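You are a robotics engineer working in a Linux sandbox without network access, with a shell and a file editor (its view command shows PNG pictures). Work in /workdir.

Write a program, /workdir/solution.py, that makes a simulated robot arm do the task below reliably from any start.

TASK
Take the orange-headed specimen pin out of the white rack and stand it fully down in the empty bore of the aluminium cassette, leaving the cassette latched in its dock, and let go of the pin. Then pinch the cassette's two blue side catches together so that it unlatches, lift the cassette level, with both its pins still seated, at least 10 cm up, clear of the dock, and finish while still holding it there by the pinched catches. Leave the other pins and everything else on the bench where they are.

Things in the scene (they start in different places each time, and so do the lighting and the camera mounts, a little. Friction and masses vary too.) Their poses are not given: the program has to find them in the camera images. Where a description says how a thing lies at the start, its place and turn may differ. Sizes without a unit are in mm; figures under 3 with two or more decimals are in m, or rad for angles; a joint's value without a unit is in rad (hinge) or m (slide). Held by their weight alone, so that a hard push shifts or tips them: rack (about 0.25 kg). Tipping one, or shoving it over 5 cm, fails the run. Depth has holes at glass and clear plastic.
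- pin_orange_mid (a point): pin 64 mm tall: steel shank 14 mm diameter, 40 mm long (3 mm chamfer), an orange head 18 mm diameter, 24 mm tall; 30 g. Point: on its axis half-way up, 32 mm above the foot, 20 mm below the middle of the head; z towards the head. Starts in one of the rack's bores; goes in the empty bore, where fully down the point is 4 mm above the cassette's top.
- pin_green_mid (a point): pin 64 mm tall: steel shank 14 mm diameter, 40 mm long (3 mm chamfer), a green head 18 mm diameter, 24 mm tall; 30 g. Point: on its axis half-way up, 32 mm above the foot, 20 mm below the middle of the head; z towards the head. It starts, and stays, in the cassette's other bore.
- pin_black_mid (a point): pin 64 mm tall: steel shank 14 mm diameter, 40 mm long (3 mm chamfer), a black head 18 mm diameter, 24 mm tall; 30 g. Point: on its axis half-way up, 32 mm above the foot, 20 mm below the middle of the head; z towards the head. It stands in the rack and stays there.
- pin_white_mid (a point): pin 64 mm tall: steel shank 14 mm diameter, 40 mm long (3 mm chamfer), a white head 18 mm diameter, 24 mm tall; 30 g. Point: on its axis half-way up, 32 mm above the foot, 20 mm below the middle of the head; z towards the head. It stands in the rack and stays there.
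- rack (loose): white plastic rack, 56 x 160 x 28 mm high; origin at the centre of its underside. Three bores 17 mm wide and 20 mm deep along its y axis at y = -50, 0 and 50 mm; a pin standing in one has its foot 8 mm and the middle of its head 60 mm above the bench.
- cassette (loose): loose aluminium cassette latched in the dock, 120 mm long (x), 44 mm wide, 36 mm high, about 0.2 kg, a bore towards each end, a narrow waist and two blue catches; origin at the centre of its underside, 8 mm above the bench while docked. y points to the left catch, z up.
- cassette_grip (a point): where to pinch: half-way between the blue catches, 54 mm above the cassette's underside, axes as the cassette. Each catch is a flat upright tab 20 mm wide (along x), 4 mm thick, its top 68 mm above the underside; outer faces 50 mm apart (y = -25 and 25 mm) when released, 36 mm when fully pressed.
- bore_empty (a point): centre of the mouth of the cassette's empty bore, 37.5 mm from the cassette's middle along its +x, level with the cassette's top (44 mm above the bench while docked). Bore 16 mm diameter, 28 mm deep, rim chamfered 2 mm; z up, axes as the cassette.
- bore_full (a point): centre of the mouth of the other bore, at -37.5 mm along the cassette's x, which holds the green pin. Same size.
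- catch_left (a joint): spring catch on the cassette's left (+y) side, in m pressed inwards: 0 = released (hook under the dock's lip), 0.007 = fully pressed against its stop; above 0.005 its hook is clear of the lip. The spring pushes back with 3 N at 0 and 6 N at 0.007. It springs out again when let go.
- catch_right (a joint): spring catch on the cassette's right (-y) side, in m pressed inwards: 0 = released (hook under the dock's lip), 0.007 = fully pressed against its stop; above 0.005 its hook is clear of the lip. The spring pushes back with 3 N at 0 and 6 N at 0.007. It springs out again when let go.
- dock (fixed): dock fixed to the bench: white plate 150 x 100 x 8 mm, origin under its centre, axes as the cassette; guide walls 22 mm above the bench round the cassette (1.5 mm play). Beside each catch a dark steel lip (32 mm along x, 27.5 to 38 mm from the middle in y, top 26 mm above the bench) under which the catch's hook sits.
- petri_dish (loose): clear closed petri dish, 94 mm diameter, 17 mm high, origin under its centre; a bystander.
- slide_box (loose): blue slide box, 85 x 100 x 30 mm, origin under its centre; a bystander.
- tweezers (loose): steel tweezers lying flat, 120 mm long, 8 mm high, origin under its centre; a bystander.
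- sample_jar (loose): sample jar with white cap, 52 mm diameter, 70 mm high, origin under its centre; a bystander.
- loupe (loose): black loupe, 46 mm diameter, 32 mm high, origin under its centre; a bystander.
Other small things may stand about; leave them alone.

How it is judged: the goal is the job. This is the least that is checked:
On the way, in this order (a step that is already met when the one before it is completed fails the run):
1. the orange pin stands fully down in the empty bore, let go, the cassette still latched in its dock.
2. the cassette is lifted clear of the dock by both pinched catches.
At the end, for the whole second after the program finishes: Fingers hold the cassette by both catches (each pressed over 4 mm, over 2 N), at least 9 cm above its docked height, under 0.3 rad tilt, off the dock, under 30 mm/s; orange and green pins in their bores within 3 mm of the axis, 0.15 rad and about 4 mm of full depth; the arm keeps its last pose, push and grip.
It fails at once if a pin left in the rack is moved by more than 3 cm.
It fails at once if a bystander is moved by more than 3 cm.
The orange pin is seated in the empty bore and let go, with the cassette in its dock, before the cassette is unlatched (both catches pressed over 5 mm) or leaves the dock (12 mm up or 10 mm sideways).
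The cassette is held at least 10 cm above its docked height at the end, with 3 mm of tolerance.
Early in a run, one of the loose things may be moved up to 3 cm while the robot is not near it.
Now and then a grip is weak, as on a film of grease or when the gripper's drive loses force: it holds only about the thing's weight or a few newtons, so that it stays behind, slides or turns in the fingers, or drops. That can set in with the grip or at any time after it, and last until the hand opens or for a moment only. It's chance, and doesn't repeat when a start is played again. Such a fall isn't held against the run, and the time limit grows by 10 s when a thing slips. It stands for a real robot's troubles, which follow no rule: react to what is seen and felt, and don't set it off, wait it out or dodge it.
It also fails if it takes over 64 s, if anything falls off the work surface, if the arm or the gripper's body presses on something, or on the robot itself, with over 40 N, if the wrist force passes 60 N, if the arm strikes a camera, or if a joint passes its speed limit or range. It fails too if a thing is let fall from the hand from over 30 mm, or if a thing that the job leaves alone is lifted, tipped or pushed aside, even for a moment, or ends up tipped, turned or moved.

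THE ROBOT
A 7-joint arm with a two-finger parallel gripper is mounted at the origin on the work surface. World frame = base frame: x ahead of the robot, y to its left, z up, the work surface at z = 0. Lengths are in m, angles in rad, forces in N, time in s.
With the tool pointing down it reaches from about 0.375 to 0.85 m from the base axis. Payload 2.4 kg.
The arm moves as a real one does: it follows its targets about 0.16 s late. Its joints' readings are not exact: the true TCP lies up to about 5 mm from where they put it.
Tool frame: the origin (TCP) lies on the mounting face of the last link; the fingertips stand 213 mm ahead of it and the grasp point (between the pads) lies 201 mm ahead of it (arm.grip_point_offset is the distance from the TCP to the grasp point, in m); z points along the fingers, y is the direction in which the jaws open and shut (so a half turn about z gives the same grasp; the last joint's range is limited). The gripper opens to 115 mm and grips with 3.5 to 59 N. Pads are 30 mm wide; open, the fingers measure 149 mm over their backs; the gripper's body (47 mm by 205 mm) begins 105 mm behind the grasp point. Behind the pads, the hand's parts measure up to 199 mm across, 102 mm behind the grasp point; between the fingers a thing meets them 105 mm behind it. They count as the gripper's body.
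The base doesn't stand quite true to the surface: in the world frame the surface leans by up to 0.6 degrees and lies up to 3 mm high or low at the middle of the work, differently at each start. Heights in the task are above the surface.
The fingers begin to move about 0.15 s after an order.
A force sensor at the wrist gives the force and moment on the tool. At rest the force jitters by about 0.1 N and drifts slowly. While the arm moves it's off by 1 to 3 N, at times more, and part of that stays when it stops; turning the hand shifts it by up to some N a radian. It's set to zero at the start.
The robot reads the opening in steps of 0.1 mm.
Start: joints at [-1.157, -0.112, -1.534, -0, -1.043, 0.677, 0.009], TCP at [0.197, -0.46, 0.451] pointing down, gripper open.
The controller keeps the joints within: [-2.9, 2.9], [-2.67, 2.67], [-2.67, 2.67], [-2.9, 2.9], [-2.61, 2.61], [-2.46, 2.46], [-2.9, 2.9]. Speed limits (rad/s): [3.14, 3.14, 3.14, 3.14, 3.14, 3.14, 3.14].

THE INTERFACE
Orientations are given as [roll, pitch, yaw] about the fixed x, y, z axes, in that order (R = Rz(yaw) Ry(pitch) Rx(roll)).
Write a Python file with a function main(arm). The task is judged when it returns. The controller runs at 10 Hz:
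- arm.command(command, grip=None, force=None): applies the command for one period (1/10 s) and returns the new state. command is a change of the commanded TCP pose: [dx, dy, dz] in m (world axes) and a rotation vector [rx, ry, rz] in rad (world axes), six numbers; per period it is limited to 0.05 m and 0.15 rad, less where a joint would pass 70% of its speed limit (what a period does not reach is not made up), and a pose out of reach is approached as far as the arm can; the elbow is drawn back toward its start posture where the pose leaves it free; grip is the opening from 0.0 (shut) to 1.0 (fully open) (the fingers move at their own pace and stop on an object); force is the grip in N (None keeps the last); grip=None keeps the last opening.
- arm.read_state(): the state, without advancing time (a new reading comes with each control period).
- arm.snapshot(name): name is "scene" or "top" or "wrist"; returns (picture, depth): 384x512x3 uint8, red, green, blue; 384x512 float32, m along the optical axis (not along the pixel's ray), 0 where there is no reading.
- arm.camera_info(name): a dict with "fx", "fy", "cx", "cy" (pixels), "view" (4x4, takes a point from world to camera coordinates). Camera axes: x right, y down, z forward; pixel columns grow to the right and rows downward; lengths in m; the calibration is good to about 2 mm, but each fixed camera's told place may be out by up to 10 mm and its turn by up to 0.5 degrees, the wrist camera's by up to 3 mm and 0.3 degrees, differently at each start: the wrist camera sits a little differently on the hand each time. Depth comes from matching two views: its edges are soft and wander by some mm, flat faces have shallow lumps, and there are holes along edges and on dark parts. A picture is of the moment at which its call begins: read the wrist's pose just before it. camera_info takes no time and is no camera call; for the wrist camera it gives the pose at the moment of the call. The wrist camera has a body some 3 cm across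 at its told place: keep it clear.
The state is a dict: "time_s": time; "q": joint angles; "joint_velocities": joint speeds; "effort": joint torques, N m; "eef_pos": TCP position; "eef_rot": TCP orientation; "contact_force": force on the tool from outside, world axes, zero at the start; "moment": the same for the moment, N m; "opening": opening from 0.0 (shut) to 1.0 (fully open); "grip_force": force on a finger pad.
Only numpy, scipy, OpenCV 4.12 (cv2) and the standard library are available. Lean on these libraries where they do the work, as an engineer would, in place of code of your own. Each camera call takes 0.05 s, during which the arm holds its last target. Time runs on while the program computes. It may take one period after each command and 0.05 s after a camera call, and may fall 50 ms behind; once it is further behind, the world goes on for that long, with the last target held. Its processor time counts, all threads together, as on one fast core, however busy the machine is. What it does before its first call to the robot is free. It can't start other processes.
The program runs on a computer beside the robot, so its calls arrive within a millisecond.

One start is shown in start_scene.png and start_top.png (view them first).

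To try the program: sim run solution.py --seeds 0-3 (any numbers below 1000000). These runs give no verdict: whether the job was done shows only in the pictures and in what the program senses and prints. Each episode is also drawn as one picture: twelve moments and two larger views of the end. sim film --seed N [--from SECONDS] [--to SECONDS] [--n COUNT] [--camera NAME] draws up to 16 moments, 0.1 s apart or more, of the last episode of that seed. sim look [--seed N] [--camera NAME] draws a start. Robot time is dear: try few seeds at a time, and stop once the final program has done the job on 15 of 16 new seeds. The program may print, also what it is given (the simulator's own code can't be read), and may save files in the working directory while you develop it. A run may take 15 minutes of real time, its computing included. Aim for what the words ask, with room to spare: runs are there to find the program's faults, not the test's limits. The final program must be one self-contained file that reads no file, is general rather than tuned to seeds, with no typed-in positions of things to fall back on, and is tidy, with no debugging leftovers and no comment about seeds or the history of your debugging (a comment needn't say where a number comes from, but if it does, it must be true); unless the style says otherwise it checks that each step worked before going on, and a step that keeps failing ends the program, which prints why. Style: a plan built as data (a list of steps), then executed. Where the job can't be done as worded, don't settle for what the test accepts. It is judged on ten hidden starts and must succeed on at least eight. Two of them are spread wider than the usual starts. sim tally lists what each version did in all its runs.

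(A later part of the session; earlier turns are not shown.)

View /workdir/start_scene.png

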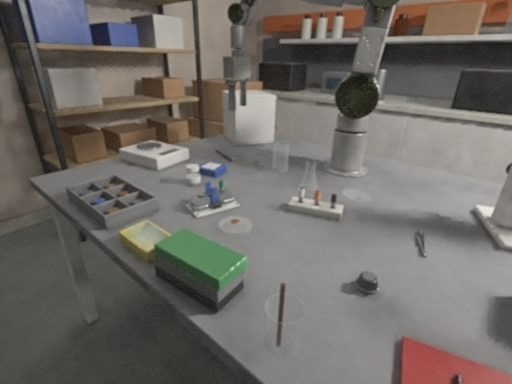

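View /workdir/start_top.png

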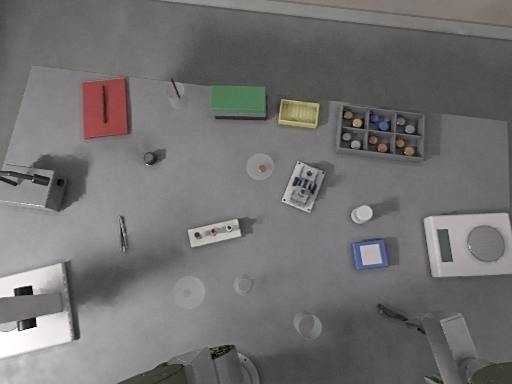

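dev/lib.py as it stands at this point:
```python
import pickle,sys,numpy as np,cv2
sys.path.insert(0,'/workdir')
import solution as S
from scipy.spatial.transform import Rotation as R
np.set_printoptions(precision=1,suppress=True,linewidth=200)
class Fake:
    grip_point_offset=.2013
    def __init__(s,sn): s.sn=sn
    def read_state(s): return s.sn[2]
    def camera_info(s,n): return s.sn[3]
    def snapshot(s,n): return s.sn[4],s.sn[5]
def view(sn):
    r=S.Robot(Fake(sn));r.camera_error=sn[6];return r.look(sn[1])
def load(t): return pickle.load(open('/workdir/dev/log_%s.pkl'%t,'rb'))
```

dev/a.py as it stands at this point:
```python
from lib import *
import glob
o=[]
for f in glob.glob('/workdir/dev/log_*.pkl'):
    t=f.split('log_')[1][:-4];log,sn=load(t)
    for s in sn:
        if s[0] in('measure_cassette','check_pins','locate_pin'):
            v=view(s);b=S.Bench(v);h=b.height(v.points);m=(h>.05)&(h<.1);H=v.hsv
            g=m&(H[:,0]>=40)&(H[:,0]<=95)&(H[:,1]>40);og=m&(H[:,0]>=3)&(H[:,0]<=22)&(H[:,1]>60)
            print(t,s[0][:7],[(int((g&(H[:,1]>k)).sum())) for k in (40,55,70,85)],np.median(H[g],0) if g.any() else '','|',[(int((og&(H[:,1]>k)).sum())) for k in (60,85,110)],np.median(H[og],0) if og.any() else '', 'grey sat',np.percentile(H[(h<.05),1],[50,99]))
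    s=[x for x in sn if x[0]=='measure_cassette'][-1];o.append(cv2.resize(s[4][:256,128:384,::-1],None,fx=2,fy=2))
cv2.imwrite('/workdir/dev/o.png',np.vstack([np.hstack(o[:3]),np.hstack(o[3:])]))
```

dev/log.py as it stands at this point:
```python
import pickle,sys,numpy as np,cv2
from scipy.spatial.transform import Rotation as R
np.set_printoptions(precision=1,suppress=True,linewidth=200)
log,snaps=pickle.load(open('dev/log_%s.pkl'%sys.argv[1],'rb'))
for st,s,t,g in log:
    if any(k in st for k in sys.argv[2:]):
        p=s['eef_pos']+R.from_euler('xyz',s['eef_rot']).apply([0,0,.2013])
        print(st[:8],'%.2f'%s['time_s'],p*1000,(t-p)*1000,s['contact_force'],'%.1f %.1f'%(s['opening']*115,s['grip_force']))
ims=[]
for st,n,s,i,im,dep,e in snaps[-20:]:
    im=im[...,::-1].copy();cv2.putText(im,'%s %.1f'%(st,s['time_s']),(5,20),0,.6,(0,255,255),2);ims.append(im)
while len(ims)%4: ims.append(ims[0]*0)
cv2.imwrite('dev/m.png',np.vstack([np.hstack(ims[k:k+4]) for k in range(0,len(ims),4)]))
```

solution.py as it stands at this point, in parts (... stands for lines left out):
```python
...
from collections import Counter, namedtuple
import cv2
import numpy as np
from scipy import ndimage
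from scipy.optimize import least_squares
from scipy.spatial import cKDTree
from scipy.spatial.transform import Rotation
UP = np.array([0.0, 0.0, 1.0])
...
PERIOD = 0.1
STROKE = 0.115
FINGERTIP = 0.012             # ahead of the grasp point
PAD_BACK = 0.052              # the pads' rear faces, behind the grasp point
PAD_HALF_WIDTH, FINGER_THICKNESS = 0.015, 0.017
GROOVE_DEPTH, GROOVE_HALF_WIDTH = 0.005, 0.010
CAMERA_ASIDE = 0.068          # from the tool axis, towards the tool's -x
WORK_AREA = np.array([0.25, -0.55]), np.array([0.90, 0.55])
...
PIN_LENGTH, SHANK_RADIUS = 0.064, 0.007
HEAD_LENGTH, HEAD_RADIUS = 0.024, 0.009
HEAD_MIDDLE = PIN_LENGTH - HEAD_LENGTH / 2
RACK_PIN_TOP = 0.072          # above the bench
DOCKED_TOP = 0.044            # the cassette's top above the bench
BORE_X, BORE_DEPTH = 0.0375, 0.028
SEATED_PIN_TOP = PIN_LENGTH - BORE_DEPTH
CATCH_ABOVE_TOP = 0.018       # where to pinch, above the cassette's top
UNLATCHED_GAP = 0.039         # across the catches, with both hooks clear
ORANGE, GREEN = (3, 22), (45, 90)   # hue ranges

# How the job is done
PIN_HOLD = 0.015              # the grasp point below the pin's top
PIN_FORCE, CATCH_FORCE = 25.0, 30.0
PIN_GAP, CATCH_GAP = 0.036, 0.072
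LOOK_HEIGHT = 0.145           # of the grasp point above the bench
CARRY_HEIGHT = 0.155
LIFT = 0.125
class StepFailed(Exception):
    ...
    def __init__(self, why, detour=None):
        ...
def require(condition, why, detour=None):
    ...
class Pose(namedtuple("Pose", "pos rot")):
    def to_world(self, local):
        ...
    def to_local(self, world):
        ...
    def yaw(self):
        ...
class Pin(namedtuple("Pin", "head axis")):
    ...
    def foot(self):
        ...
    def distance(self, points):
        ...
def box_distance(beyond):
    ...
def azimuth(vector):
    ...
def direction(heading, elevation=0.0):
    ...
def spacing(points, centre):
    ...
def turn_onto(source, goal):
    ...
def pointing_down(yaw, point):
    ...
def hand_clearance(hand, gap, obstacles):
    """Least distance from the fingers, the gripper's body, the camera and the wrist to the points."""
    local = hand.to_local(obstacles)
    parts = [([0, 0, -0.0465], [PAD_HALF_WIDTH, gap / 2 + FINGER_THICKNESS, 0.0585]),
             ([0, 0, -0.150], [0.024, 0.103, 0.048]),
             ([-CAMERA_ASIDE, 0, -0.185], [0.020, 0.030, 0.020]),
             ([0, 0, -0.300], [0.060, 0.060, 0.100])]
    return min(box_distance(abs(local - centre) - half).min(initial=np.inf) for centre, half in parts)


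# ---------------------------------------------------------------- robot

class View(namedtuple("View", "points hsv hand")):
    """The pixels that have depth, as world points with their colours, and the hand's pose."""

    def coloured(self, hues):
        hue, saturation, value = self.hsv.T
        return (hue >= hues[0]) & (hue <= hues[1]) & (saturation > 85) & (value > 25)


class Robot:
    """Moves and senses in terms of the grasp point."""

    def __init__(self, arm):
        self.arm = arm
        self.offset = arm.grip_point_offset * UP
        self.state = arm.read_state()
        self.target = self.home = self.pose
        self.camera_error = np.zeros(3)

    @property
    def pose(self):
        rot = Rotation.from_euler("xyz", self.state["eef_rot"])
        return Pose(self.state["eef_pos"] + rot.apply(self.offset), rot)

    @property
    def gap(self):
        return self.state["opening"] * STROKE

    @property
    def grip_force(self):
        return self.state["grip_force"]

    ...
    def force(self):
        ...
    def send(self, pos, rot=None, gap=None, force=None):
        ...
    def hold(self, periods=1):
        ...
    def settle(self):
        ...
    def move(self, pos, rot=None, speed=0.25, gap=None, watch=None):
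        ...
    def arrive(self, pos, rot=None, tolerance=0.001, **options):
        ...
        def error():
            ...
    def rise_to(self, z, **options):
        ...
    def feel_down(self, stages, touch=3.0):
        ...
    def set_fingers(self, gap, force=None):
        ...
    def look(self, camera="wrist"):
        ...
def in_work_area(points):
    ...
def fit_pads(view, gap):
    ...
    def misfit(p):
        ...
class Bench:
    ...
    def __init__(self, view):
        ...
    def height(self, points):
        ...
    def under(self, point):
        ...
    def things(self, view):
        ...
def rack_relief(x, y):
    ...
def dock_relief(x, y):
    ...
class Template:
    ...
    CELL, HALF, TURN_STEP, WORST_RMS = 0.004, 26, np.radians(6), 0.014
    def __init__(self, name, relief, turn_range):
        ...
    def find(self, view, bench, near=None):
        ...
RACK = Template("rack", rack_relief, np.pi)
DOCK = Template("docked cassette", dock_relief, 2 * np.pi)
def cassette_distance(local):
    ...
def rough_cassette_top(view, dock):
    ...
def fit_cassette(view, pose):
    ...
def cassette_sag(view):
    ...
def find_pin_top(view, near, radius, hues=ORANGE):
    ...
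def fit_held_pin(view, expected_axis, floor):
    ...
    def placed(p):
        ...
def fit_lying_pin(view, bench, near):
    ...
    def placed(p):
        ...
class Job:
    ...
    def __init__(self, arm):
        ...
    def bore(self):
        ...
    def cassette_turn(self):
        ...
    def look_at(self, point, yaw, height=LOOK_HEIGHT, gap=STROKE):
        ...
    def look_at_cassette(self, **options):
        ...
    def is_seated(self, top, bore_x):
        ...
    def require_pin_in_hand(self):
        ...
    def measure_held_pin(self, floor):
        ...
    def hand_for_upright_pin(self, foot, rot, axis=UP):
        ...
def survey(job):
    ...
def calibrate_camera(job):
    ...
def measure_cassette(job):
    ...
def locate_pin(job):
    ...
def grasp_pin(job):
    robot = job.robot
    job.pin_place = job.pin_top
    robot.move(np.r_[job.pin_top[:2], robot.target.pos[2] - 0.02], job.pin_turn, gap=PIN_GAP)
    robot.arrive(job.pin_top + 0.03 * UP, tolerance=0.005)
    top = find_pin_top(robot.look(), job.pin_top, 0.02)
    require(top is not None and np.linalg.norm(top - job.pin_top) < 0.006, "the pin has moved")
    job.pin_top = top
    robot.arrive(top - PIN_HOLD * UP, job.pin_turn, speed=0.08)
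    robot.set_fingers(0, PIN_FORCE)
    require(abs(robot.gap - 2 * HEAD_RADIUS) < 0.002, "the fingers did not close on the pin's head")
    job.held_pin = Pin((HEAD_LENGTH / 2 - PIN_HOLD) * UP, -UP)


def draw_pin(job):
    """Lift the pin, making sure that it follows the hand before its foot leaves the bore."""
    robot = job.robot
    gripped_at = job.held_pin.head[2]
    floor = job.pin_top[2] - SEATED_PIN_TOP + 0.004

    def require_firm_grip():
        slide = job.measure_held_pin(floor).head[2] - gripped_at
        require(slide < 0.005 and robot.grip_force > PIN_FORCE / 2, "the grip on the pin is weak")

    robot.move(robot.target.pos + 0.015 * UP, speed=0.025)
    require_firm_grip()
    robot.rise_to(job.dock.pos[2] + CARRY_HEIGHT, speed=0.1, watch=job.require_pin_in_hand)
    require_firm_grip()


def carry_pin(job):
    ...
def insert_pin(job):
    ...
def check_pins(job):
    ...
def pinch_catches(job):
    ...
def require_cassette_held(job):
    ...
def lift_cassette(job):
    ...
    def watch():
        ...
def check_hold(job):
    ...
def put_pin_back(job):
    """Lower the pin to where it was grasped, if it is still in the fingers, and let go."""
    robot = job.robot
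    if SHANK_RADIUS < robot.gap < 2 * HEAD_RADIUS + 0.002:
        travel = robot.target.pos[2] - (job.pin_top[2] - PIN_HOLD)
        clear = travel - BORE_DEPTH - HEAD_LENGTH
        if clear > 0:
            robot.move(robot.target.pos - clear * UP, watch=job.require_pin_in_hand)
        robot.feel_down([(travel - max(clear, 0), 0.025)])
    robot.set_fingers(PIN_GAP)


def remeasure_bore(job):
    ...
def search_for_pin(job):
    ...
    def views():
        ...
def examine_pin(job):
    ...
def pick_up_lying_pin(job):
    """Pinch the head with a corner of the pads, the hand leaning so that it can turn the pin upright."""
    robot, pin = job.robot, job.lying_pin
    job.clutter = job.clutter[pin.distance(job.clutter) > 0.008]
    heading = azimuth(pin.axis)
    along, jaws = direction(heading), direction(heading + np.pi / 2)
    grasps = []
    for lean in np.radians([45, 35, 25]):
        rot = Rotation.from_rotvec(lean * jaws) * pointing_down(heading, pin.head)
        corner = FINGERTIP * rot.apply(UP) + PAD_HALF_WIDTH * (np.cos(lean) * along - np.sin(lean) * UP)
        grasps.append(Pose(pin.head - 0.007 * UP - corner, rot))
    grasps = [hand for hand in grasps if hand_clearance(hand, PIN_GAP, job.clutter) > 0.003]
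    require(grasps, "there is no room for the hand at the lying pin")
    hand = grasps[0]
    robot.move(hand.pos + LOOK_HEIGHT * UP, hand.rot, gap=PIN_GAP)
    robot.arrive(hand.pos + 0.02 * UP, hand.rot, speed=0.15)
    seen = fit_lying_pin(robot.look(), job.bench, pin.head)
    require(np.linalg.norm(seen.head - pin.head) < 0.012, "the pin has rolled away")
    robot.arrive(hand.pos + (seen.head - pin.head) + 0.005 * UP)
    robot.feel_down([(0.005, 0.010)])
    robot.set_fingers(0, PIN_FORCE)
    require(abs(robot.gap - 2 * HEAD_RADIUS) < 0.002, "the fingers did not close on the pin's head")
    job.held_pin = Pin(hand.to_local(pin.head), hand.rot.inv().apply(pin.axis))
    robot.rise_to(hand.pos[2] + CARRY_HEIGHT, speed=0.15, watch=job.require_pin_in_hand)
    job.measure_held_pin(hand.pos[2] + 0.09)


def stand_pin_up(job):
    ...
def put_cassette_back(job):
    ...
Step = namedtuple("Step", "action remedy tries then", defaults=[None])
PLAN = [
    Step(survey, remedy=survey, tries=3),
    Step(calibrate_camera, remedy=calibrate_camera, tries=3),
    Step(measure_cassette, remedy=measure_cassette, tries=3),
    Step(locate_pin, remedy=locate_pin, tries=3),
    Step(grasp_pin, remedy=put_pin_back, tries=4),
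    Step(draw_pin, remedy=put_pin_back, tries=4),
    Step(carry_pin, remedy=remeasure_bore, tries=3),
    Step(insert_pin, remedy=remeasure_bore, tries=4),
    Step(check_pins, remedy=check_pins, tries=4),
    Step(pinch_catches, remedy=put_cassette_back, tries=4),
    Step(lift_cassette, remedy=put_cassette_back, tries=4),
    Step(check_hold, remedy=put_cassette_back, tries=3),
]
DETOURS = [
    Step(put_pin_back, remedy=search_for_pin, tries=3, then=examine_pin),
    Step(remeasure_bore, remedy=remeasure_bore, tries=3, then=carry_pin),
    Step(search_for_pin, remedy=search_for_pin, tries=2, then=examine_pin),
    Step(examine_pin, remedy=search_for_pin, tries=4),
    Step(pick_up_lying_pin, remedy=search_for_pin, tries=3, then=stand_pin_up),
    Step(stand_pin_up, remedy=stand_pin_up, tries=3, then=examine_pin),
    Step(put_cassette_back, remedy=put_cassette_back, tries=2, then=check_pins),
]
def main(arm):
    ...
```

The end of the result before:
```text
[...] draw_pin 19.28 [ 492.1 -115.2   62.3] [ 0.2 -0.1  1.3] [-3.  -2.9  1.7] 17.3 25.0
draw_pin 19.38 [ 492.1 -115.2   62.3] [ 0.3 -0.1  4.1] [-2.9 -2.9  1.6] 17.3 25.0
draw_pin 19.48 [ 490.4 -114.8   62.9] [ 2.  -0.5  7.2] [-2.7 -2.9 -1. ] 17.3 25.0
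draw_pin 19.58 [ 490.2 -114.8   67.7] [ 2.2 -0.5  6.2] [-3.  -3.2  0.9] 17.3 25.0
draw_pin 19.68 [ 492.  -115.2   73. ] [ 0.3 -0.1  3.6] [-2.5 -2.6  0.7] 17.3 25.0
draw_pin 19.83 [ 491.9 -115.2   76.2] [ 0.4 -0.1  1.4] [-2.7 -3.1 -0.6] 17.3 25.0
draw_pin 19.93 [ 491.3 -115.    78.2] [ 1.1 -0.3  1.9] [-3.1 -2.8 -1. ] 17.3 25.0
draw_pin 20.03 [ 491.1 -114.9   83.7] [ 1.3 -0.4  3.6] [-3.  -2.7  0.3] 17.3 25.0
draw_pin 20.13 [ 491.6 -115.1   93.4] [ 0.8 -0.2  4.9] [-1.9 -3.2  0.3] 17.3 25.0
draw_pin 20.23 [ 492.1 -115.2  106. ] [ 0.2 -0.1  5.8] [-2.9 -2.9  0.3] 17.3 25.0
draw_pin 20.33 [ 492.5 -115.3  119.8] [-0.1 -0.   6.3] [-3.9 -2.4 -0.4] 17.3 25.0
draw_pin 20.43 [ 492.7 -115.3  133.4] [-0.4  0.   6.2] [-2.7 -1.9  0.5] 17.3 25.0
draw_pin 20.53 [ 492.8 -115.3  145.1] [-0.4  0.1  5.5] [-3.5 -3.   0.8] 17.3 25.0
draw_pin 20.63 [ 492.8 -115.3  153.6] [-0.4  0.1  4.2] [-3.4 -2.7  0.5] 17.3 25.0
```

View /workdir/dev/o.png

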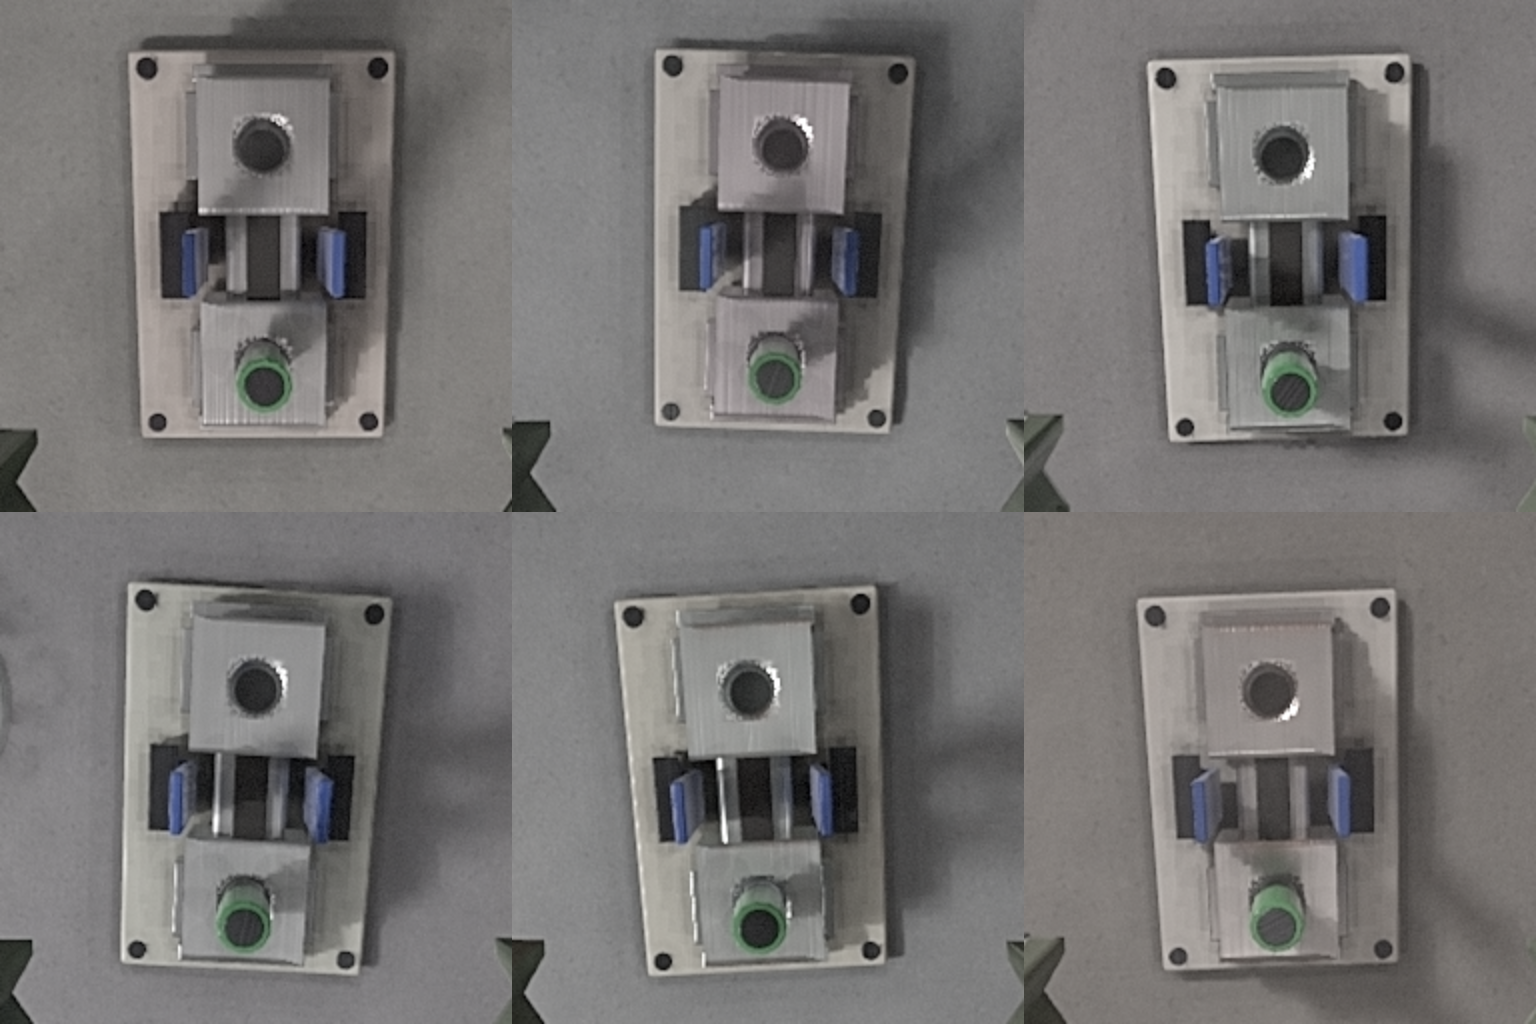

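```bash
cd /workdir; python3 - <<'E'
s=open('solution.py').read()
def rep(a,b,n=1):
    global s
    assert s.count(a)>=1,a
    s=s.replace(a,b)
rep("ORANGE, GREEN = (3, 22), (45, 90)   # hue ranges","ORANGE, GREEN = (2, 20, 60), (45, 90, 30)   # lowest hue, highest hue, least saturation")
rep('''    def coloured(self, hues):
        hue, saturation, value = self.hsv.T
        return (hue >= hues[0]) & (hue <= hues[1]) & (saturation > 85) & (value > 25)''','''    def coloured(self, colour):
        hue, saturation, value = self.hsv.T
        return (hue >= colour[0]) & (hue <= colour[1]) & (saturation > colour[2]) & (value > 30)''')
rep("hues","colour")
rep('''    def require_firm_grip():
        slide = job.measure_held_pin(floor).head[2] - gripped_at
        require(slide < 0.005 and''','''    def require_firm_grip(most_slide):
        slide = job.measure_held_pin(floor).head[2] - gripped_at
        require(slide < most_slide and''')
rep('''speed=0.025)
    require_firm_grip()''','''speed=0.025)
    require_firm_grip(0.004)''')
rep("    require_firm_grip()\n","    require_firm_grip(0.010)\n")
rep('''    if SHANK_RADIUS < robot.gap < 2 * HEAD_RADIUS + 0.002:
        travel = robot.target.pos[2] - (job.pin_top[2] - PIN_HOLD)
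        clear = travel - BORE_DEPTH - HEAD_LENGTH
        if clear > 0:
            robot.move(robot.target.pos - clear * UP, watch=job.require_pin_in_hand)
        robot.feel_down([(travel - max(clear, 0), 0.025)])
''','''    if abs(robot.gap - 2 * HEAD_RADIUS) < 0.002:
        seat = Pose(job.pin_top - HEAD_LENGTH / 2 * UP - job.pin_turn.apply(job.held_pin.head), job.pin_turn)
        if robot.target.pos[2] > seat.pos[2] + 0.04:
            robot.move(seat.pos + 0.03 * UP)
        robot.feel_down([(robot.target.pos[2] - seat.pos[2] - 0.005, 0.02), (0.005, 0.01)])
''')
rep('''    job.pin_top = top
    robot.arrive(top - PIN_HOLD * UP, job.pin_turn, speed=0.08)
    robot.set_fingers(0, PIN_FORCE)
    require(abs(robot.gap - 2 * HEAD_RADIUS) < 0.002, "the fingers did not close on the pin's head")
    job.held_pin = Pin((HEAD_LENGTH / 2 - PIN_HOLD) * UP, -UP)
''','''    job.pin_top = top
    robot.arrive(top - PIN_HOLD * UP, job.pin_turn, speed=0.08)
    robot.set_fingers(0, PIN_FORCE)
    require(robot.holds_head, "the fingers did not close on the pin's head")
    job.held_pin = Pin((HEAD_LENGTH / 2 - PIN_HOLD) * UP, -UP)
''')
rep("abs(robot.gap - 2 * HEAD_RADIUS) < 0.002","robot.holds_head")
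rep('''    @property
    def grip_force(self):''','''    @property
    def holds_head(self):
        return abs(self.gap - 2 * HEAD_RADIUS) < 0.002

    @property
    def grip_force(self):''')
open('solution.py','w').write(s)
E
cat > dev/h_drop.py <<'E'
def HOOK(s,w,c,grip,force):
    if w=='carry_pin' and not s.mem.get('done'):
        if s.n==7: grip=.19
        if s.n==9: grip=0.; s.mem['done']=1
    return c,grip,force
E
cat solution.py dev/wrap.py dev/h_drop.py > dev/run.py; sim run dev/run.py --seeds 4,9,10
```

```text
seed 4: ran (55.57 s, 0.62 s of it while the program computed)
  peaks (forces smoothed over 0.04 s; joint_speed as a share of its limit): {'wrist_N': 10.53, 'joint_speed': 0.44}
  printed:
    carry_pin failed: the pin has left the fingers.
    Holding the cassette 124 mm up, 0.3 degrees from level.
    Done.
    survey@0.1 calibrate_camera@1.0 measure_cassette@1.0 locate_pin@5.2 grasp_pin@9.3 draw_pin@12.2 carry_pin@13.8 search_for_pin@15.0 examine_pin@17.4 pick_up_lying_pin@18.9 stand_pin_up@24.9 examine_pin@33.8 grasp_pin@35.9 draw_pin@38.8 carry_pin@40.5 insert_pin@41.6 check_pins@46.8 pinch_catches@48.7 lift_cassette@51.4 check_hold@54.2
    tag 516_227 cam [-0.4 -0.2  2.3] qmax [1.2 0.6 1.7 0.7 1.  0.9 2.2]
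    weak [('carry_pin', 14.6, 0.0), ('carry_pin', 14.7, 0.0), ('carry_pin', 14.8, 0.0), ('carry_pin', 14.9, 0.0), ('carry_pin', 15.0, 0.0)]
seed 9: ran (25.42 s, 0.62 s of it while the program computed)
  peaks (forces smoothed over 0.04 s; joint_speed as a share of its limit): {'wrist_N': 2.63, 'joint_speed': 0.35}
  printed:
    carry_pin failed: the pin has left the fingers.
    stand_pin_up failed: there is no free place to stand the pin.
    stand_pin_up failed: there is no free place to stand the pin.
    stand_pin_up failed: there is no free place to stand the pin.
    Giving up after 3 failures of this step.
    survey@0.1 calibrate_camera@1.0 measure_cassette@1.0 locate_pin@4.3 grasp_pin@6.7 draw_pin@9.9 carry_pin@11.5 search_for_pin@12.7 examine_pin@14.9 pick_up_lying_pin@16.7
    tag 430_-201 cam [ 0.5 -1.4  0. ] qmax [1.2 0.3 1.8 0.4 1.1 0.7 1.4]
    weak [('carry_pin', 12.3, 0.0), ('carry_pin', 12.4, 0.0), ('carry_pin', 12.5, 0.0), ('carry_pin', 12.6, 0.0), ('carry_pin', 12.7, 0.0)]
seed 10: ran (24.05 s, 0.65 s of it while the program computed)
  peaks (forces smoothed over 0.04 s; joint_speed as a share of its limit): {'wrist_N': 1.95, 'joint_speed': 0.31}
  printed:
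    carry_pin failed: the pin has left the fingers.
    pick_up_lying_pin failed: there is no room for the hand at the lying pin.
    pick_up_lying_pin failed: there is no room for the hand at the lying pin.
    pick_up_lying_pin failed: there is no room for the hand at the lying pin.
    Giving up after 3 failures of this step.
    survey@0.1 calibrate_camera@0.5 measure_cassette@0.5 locate_pin@3.7 grasp_pin@5.2 draw_pin@8.0 carry_pin@9.6 search_for_pin@10.8 examine_pin@13.1 search_for_pin@15.1 examine_pin@17.3 search_for_pin@18.9 examine_pin@21.1
    tag 550_69 cam [2.9 1.9 3.2] qmax [1.2 0.2 1.7 0.  1.  0.7 1. ]
    weak [('carry_pin', 10.4, 0.0), ('carry_pin', 10.5, 0.0), ('carry_pin', 10.6, 0.0), ('carry_pin', 10.7, 0.0), ('carry_pin', 10.8, 0.0)]
seed 4 drawn, picture: /workdir/pics/film_19_4.png
seed 9 drawn, picture: /workdir/pics/film_19_9.png
seed 10 drawn, picture: /workdir/pics/film_19_10.png
3 run
```

View /workdir/pics/film_19_4.png

```bash
cd /workdir; cat > dev/a.py <<'E'
from lib import *
o=[]
for t in ['516_227','430_-201','550_69']:
    log,sn=load(t)
    o.append(np.hstack([[x for x in sn if x[0]==k][0][4][...,::-1] for k in ('search_for_pin','examine_pin')]+[sn[-1][4][...,::-1]]))
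    print([x[2]['eef_pos'].round(3).tolist() for x in sn if x[0]=='examine_pin'][:1])
cv2.imwrite('/workdir/dev/o.png',np.vstack(o))
E
python3 dev/a.py; python3 dev/log.py 516_227 pick_up stand locate| awk 'NR%2==0'
```

View /workdir/dev/o.png

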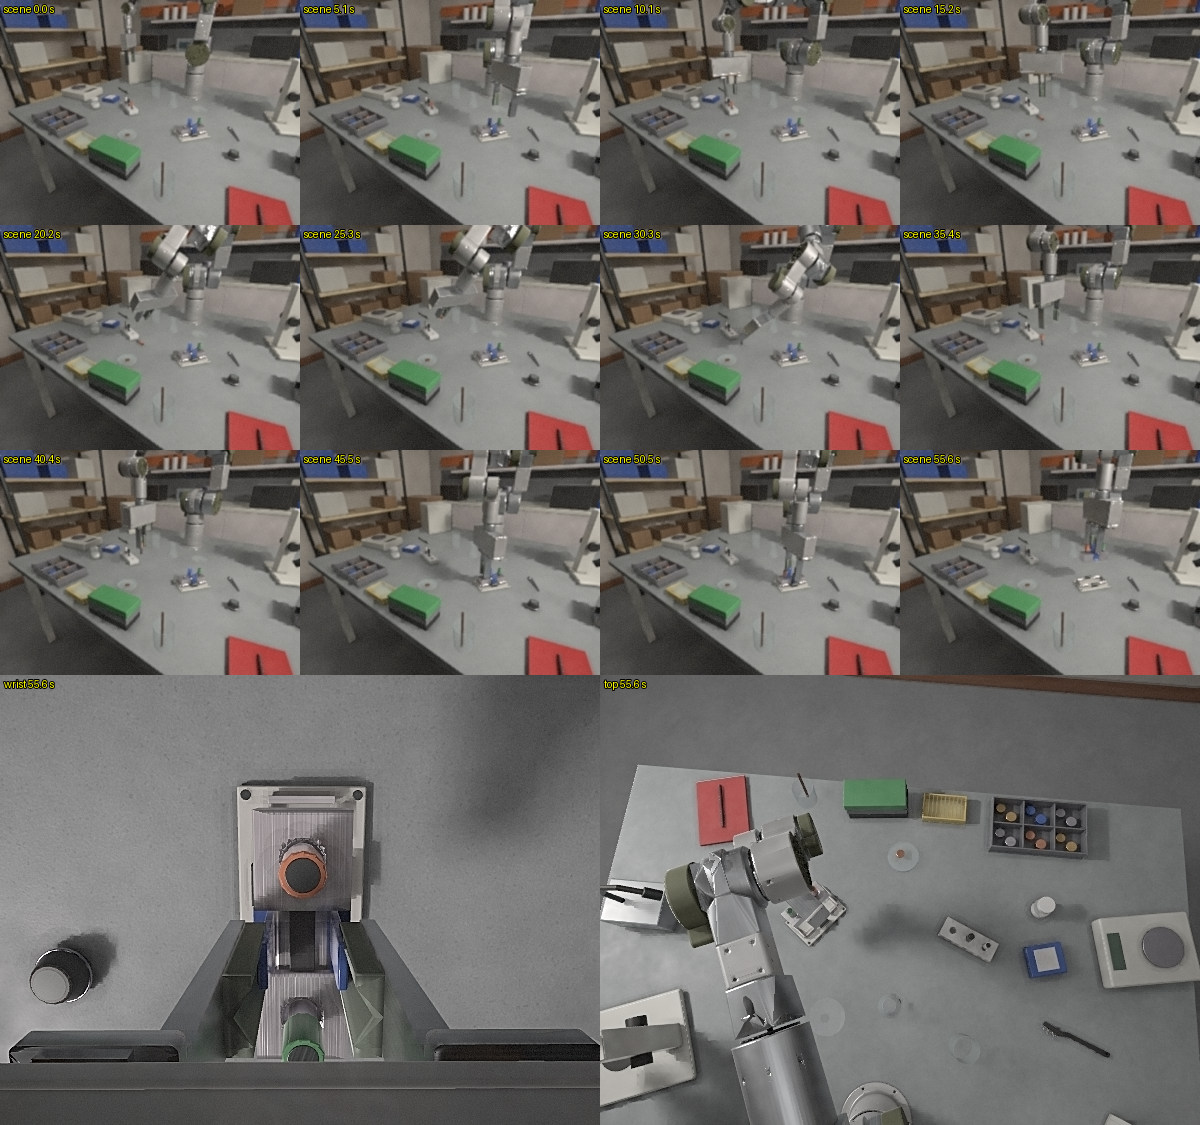

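```text
[[0.502, -0.081, 0.354]]
[[0.48, -0.089, 0.349]]
[[0.569, -0.011, 0.348]]
locate_p 5.44 [478.  256.8 138.2] [-0.8 -0.6  2.1] [ 0.2 -0.3 -0.9] 115.0 0.0
locate_p 5.64 [477.7 256.7 145.1] [-0.5 -0.5  4.3] [ 0.9  0.2 -0.2] 115.0 0.0
locate_p 5.84 [477.5 255.5 148.2] [ 1.9 -3.7  1.3] [-0.2  0.3 -0.4] 115.0 0.0
locate_p 6.04 [483.5 243.7 149. ] [ 2.1 -4.9  0.4] [ 1.2 -0.4 -1.1] 115.0 0.0
locate_p 6.24 [492.7 224.4 149.7] [ 2.4 -7.  -0.2] [ 0.  -0.4 -0.4] 115.0 0.0
locate_p 6.44 [504.2 197.  150.5] [ 2.1 -9.2 -1. ] [ 1.  -0.5 -1.9] 115.0 0.0
locate_p 6.64 [516.5 162.1 151.6] [  1.2 -11.2  -2.2] [ 1.6 -0.4 -0.1] 115.0 0.0
locate_p 6.84 [527.1 120.5 152.2] [  0.3 -12.7  -2.8] [ 2.2  0.5 -1.1] 115.0 0.0
locate_p 7.04 [534.3  73.7 152.2] [ -0.4 -13.6  -2.7] [ 2.6 -0.5 -0.4] 115.0 0.0
locate_p 7.24 [537.4  23.9 152.2] [ -1.3 -14.   -2.8] [ 1.7 -0.8 -0.9] 115.0 0.0
locate_p 7.44 [536.  -26.8 152.2] [ -2.5 -13.9  -2.7] [ 1.3  0.5 -1.1] 115.0 0.0
locate_p 7.64 [530.3 -76.2 152.2] [ -3.7 -13.3  -2.8] [2.9 2.1 0.8] 115.0 0.0
locate_p 7.84 [ 520.6 -122.1  152.2] [ -4.7 -12.1  -2.8] [ 3.  -0.5 -0.3] 115.0 0.0
locate_p 8.04 [ 508.5 -162.7  152.3] [ -5.2 -10.6  -2.8] [ 3.1 -0.1  0.2] 115.0 0.0
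locate_p 8.24 [ 495.5 -196.7  152.3] [-5.3 -8.7 -2.8] [ 3.6 -0.2  0.1] 115.0 0.0
locate_p 8.44 [ 483.4 -223.3  152.3] [-4.9 -6.8 -2.8] [ 1.9  0.5 -0.5] 115.0 0.0
locate_p 8.64 [ 473.9 -241.8  152.3] [-4.1 -4.7 -2.8] [ 3.6  0.  -1.2] 115.0 0.0
locate_p 8.84 [ 468.3 -252.3  152. ] [-3.3 -2.5 -2.6] [ 3.2  1.1 -0.5] 115.0 0.0
locate_p 9.04 [ 465.3 -254.8  149.9] [-0.9 -1.  -0.4] [ 3.   0.8 -0.3] 115.0 0.0
locate_p 9.24 [ 464.9 -255.2  149.3] [-0.4 -0.6  0.2] [ 3.6  0.9 -0.4] 115.0 0.0
pick_up_ 19.09 [501.4 -81.2 149.8] [1.6 0.6 3.1] [ 2.9 -0.5 -0.9] 112.4 0.0
pick_up_ 19.29 [505.4 -79.7 152.4] [2.1 1.4 2.8] [ 3.6 -1.2 -0.3] 89.5 0.0
pick_up_ 19.49 [512.4 -75.7 155. ] [3.  1.6 4.1] [ 2.9 -0.8 -0.7] 64.8 0.0
pick_up_ 19.69 [522.  -70.2 158.2] [2.9 1.4 5.6] [ 3.3 -0.5 -0.3] 40.3 0.0
pick_up_ 19.89 [531.5 -64.1 161.3] [2.4 0.4 6.9] [ 4.6  0.5 -0.4] 36.1 0.0
pick_up_ 20.09 [538.6 -58.9 163.8] [ 1.5 -1.   7.5] [ 3.9  1.4 -0.9] 36.0 0.0
pick_up_ 20.29 [541.8 -57.1 166.7] [ 0.6 -1.4  5.8] [ 3.6  1.6 -0.5] 36.0 0.0
pick_up_ 20.49 [543.3 -58.3 163.4] [-1.  -0.2 -5.5] [2.6 0.7 1. ] 36.0 0.0
pick_up_ 20.69 [543.9 -58.6 130.5] [-1.5  0.1 -9.7] [ 3.3  0.4 -0.4] 36.0 0.0
pick_up_ 20.89 [542.5 -57.3  87.6] [-0.1 -1.2 -8.8] [ 3.7  1.3 -1.7] 36.0 0.0
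pick_up_ 21.09 [541.6 -58.4  56.6] [ 0.8 -0.1 -5.3] [ 3.5  1.7 -1.9] 36.0 0.0
pick_up_ 21.29 [542.3 -58.6  48.3] [ 0.1  0.1 -0.8] [ 3.4  1.4 -0.6] 36.0 0.0
pick_up_ 21.54 [542.7 -58.5  47.4] [-0.1 -0.1  0.7] [ 3.2  1.7 -0.7] 36.0 0.0
pick_up_ 21.74 [543.2 -59.3  38.3] [ 0.1 -0.4 -2.6] [ 2.9  2.1 -1.9] 36.0 0.0
pick_up_ 21.94 [542.2 -60.5  30.6] [1.3 0.4 1. ] [ 3.2  1.6 -0.6] 36.0 0.0
pick_up_ 22.14 [542.7 -60.4  30.3] [0.8 0.3 1.2] [ 3.7  1.7 -0.9] 36.0 0.0
pick_up_ 22.34 [543.  -60.3  30.2] [0.1 0.  0.7] [ 3.7  1.6 -1.1] 36.0 0.0
pick_up_ 22.54 [543.1 -60.2  30.1] [0.4 0.1 1.4] [ 3.6  1.9 -1. ] 36.0 0.0
pick_up_ 22.74 [543.  -60.4  30.7] [0.6 0.3 0.9] [ 3.2  1.6 -0.6] 36.0 0.0
pick_up_ 22.94 [543.8 -60.1  31.1] [-0.2 -0.  -0.5] [ 3.7  1.3 -1.1] 36.0 0.0
pick_up_ 23.14 [543.5 -60.2  29.2] [ 0.   0.1 -0.6] [ 3.5  1.7 -1.1] 36.0 0.0
pick_up_ 23.34 [543.1 -60.4  27.3] [ 0.5  0.3 -0.7] [ 3.6  1.7 -1. ] 36.0 0.0
pick_up_ 23.54 [543.5 -60.3  27. ] [ 0.   0.2 -0.4] [ 3.4  1.6 -1. ] 22.6 0.0
pick_up_ 23.74 [543.6 -60.3  27. ] [-0.1  0.2 -0.4] [ 3.3  1.5 -0.8] 16.9 25.0
pick_up_ 23.94 [543.8 -60.2  27.1] [-0.3  0.1  2.6] [ 3.7  1.5 -1. ] 16.8 25.0
pick_up_ 24.14 [543.1 -60.7  44.9] [0.5 0.6 8.6] [ 5.4  1.8 -1.7] 16.8 25.0
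pick_up_ 24.34 [544.1 -59.5  84. ] [-0.5 -0.6  9.4] [ 4.2  0.6 -2. ] 16.8 25.0
pick_up_ 24.54 [544.5 -59.5 127.7] [-0.9 -0.6  9.3] [ 2.3  2.7 -1.3] 16.8 25.0
pick_up_ 24.74 [544.4 -59.6 163. ] [-0.9 -0.5  7.1] [ 4.6  1.8 -1.2] 16.8 25.0
stand_pi 25.04 [543.6 -59.8 181.2] [-0.  -0.2  1.3] [ 3.5  1.2 -1.3] 16.8 25.0
stand_pi 25.24 [543.5 -59.8 182.1] [ 0.  -0.1  0.2] [ 3.5  1.9 -1.2] 16.8 25.0
stand_pi 25.44 [543.8 -58.9 184.1] [-0.3 -0.6 -2.5] [ 3.3  1.9 -1.7] 16.8 25.0
stand_pi 25.64 [545.7 -56.5 184.7] [-2.3 -2.3 -4.2] [ 3.7  1.3 -1.7] 16.8 25.0
stand_pi 25.84 [545.4 -55.7 183.3] [-2.  -2.2 -4.3] [ 2.9  0.2 -1.9] 16.8 25.0
stand_pi 26.04 [545.4 -54.7 181.7] [-2.1 -2.1 -4.5] [4.4 0.6 0.2] 16.8 25.0
stand_pi 26.24 [545.3 -53.5 179.9] [-2.1 -1.9 -4.8] [ 2.6  1.1 -0.1] 16.8 25.0
stand_pi 26.44 [545.1 -53.3 177.9] [-2.  -0.7 -5.1] [1.9 0.3 0.6] 16.8 25.0
stand_pi 26.64 [544.3 -53.1 175.2] [-1.4  0.7 -4.9] [2.6 0.1 0.5] 16.8 25.0
stand_pi 26.84 [543.6 -50.8 172.2] [-0.8 -0.1 -4.4] [1.9 0.2 0.1] 16.8 25.0
stand_pi 27.04 [543.5 -49.2 169.9] [-0.9 -0.1 -4.5] [ 0.9  0.6 -0. ] 16.8 25.0
stand_pi 27.24 [543.3 -47.7 167.6] [-0.8 -0.2 -4.5] [0.1 0.9 0.7] 16.8 25.0
stand_pi 27.44 [543.2 -46.3 165.5] [-0.8 -0.3 -4.5] [-0.2  0.8 -1.4] 16.8 25.0
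stand_pi 27.64 [542.9 -45.  163.7] [-0.7 -0.4 -4.5] [-1.5 -0.2 -0.8] 16.8 25.0
stand_pi 27.84 [543.6 -43.6 164.4] [-1.4 -0.9 -6.7] [-0.5  0.4  0.3] 16.8 25.0
stand_pi 28.04 [544.1 -42.5 163.3] [-2.  -1.3 -6.7] [-0.8  1.6 -1.2] 16.8 25.0
stand_pi 28.24 [544.7 -41.7 162.2] [-2.7 -1.7 -6.3] [-0.6  1.8 -0.6] 16.8 25.0
stand_pi 28.44 [543.8 -42.3 159.5] [-1.8 -1.  -3.8] [ 0.1  2.3 -0.6] 16.8 25.0
stand_pi 28.64 [542.  -43.2 143. ] [ 0.  -0.1 -7.3] [-0.7  0.8  2.1] 16.8 25.0
stand_pi 28.84 [541.7 -42.1 104.6] [ 0.4 -1.1 -9. ] [ 0.   2.5 -1.8] 16.8 25.0
stand_pi 29.04 [540.8 -42.   79. ] [ 1.3 -1.2 -3.3] [-1.   1.7 -1.4] 16.8 25.0
stand_pi 29.24 [542.7 -42.4  77. ] [-0.7 -0.9 -1.3] [-0.3  1.2 -0.9] 16.8 25.0
stand_pi 29.44 [542.8 -42.8  76.7] [-0.1  0.1  0.1] [-0.1  2.  -0.5] 16.8 25.0
stand_pi 29.64 [541.8 -43.7  75.2] [0.2 0.4 0.4] [-0.2  1.4 -1.1] 16.8 25.0
stand_pi 29.89 [541.9 -43.7  74.8] [0.2 0.5 0.9] [-0.4  1.1 -0.1] 16.8 25.0
stand_pi 30.09 [541.7 -44.2  64.9] [ 0.3  0.8 -2.5] [-0.3  1.  -0.4] 16.8 25.0
stand_pi 30.29 [540.7 -45.3  57. ] [1.4 2.  1. ] [-0.6  1.8 -1.2] 16.8 25.0
stand_pi 30.49 [541.2 -45.3  57. ] [0.9 1.9 1. ] [-0.2  1.8 -0.9] 16.8 25.0
stand_pi 30.69 [541.3 -44.   57. ] [ 0.3 -0.3  0.5] [-0.6  1.8 -1. ] 16.8 25.0
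stand_pi 30.89 [541.5 -42.4  57. ] [ 0.6 -0.9  0.9] [-0.5  1.4 -0.8] 16.8 25.0
stand_pi 31.09 [541.6 -42.3  57.2] [ 0.4 -1.   0.8] [-0.5  1.5 -0.9] 16.8 25.0
stand_pi 31.29 [541.6 -42.3  57.1] [ 0.4 -1.   0.2] [-0.6  1.5 -0.7] 16.8 25.0
stand_pi 31.49 [541.9 -42.1  57. ] [ 0.1 -1.2 -0.8] [-0.6  1.4 -0.8] 16.8 25.0
stand_pi 31.69 [542.3 -41.8  55.5] [-0.3 -1.5 -0.5] [-0.5  1.4 -0.5] 16.8 25.0
stand_pi 31.89 [542.4 -41.8  54.3] [-0.3 -1.5 -0.5] [-0.5  1.4 -0.3] 16.8 25.0
stand_pi 32.09 [542.5 -42.3  54.2] [-0.4 -1.1 -1.6] [-0.7  2.   4. ] 16.8 25.0
stand_pi 32.29 [542.6 -42.4  54.2] [-0.5 -0.9 -1.6] [-1.1  1.9  5.6] 16.8 25.0
stand_pi 32.49 [542.6 -42.4  54.2] [-0.5 -0.9 -1.6] [-1.   1.8  5.6] 16.8 25.0
stand_pi 32.69 [543.3 -41.2  52.2] [-1.3 -2.1  0.4] [-1.   1.3 -0.4] 30.2 0.0
stand_pi 32.89 [543.5 -41.3  52.2] [-1.4 -2.1  0.4] [-0.7  1.3 -0.6] 45.5 0.0
stand_pi 33.09 [543.6 -41.2  52.2] [-1.5 -2.1  0.4] [-0.6  1.3 -0.3] 46.0 0.0
stand_pi 33.29 [543.8 -40.7  52.5] [-1.8 -0.9  1.9] [ 0.2  0.  -0. ] 46.0 0.0
stand_pi 33.49 [541.4 -31.6  60.7] [-0.   1.9  5.6] [-2.1  1.9 -1.3] 46.0 0.0
stand_pi 33.69 [541.8 -16.1  77.5] [-1.6  1.4  3.8] [0.1 1.7 1.3] 46.0 0.0
```

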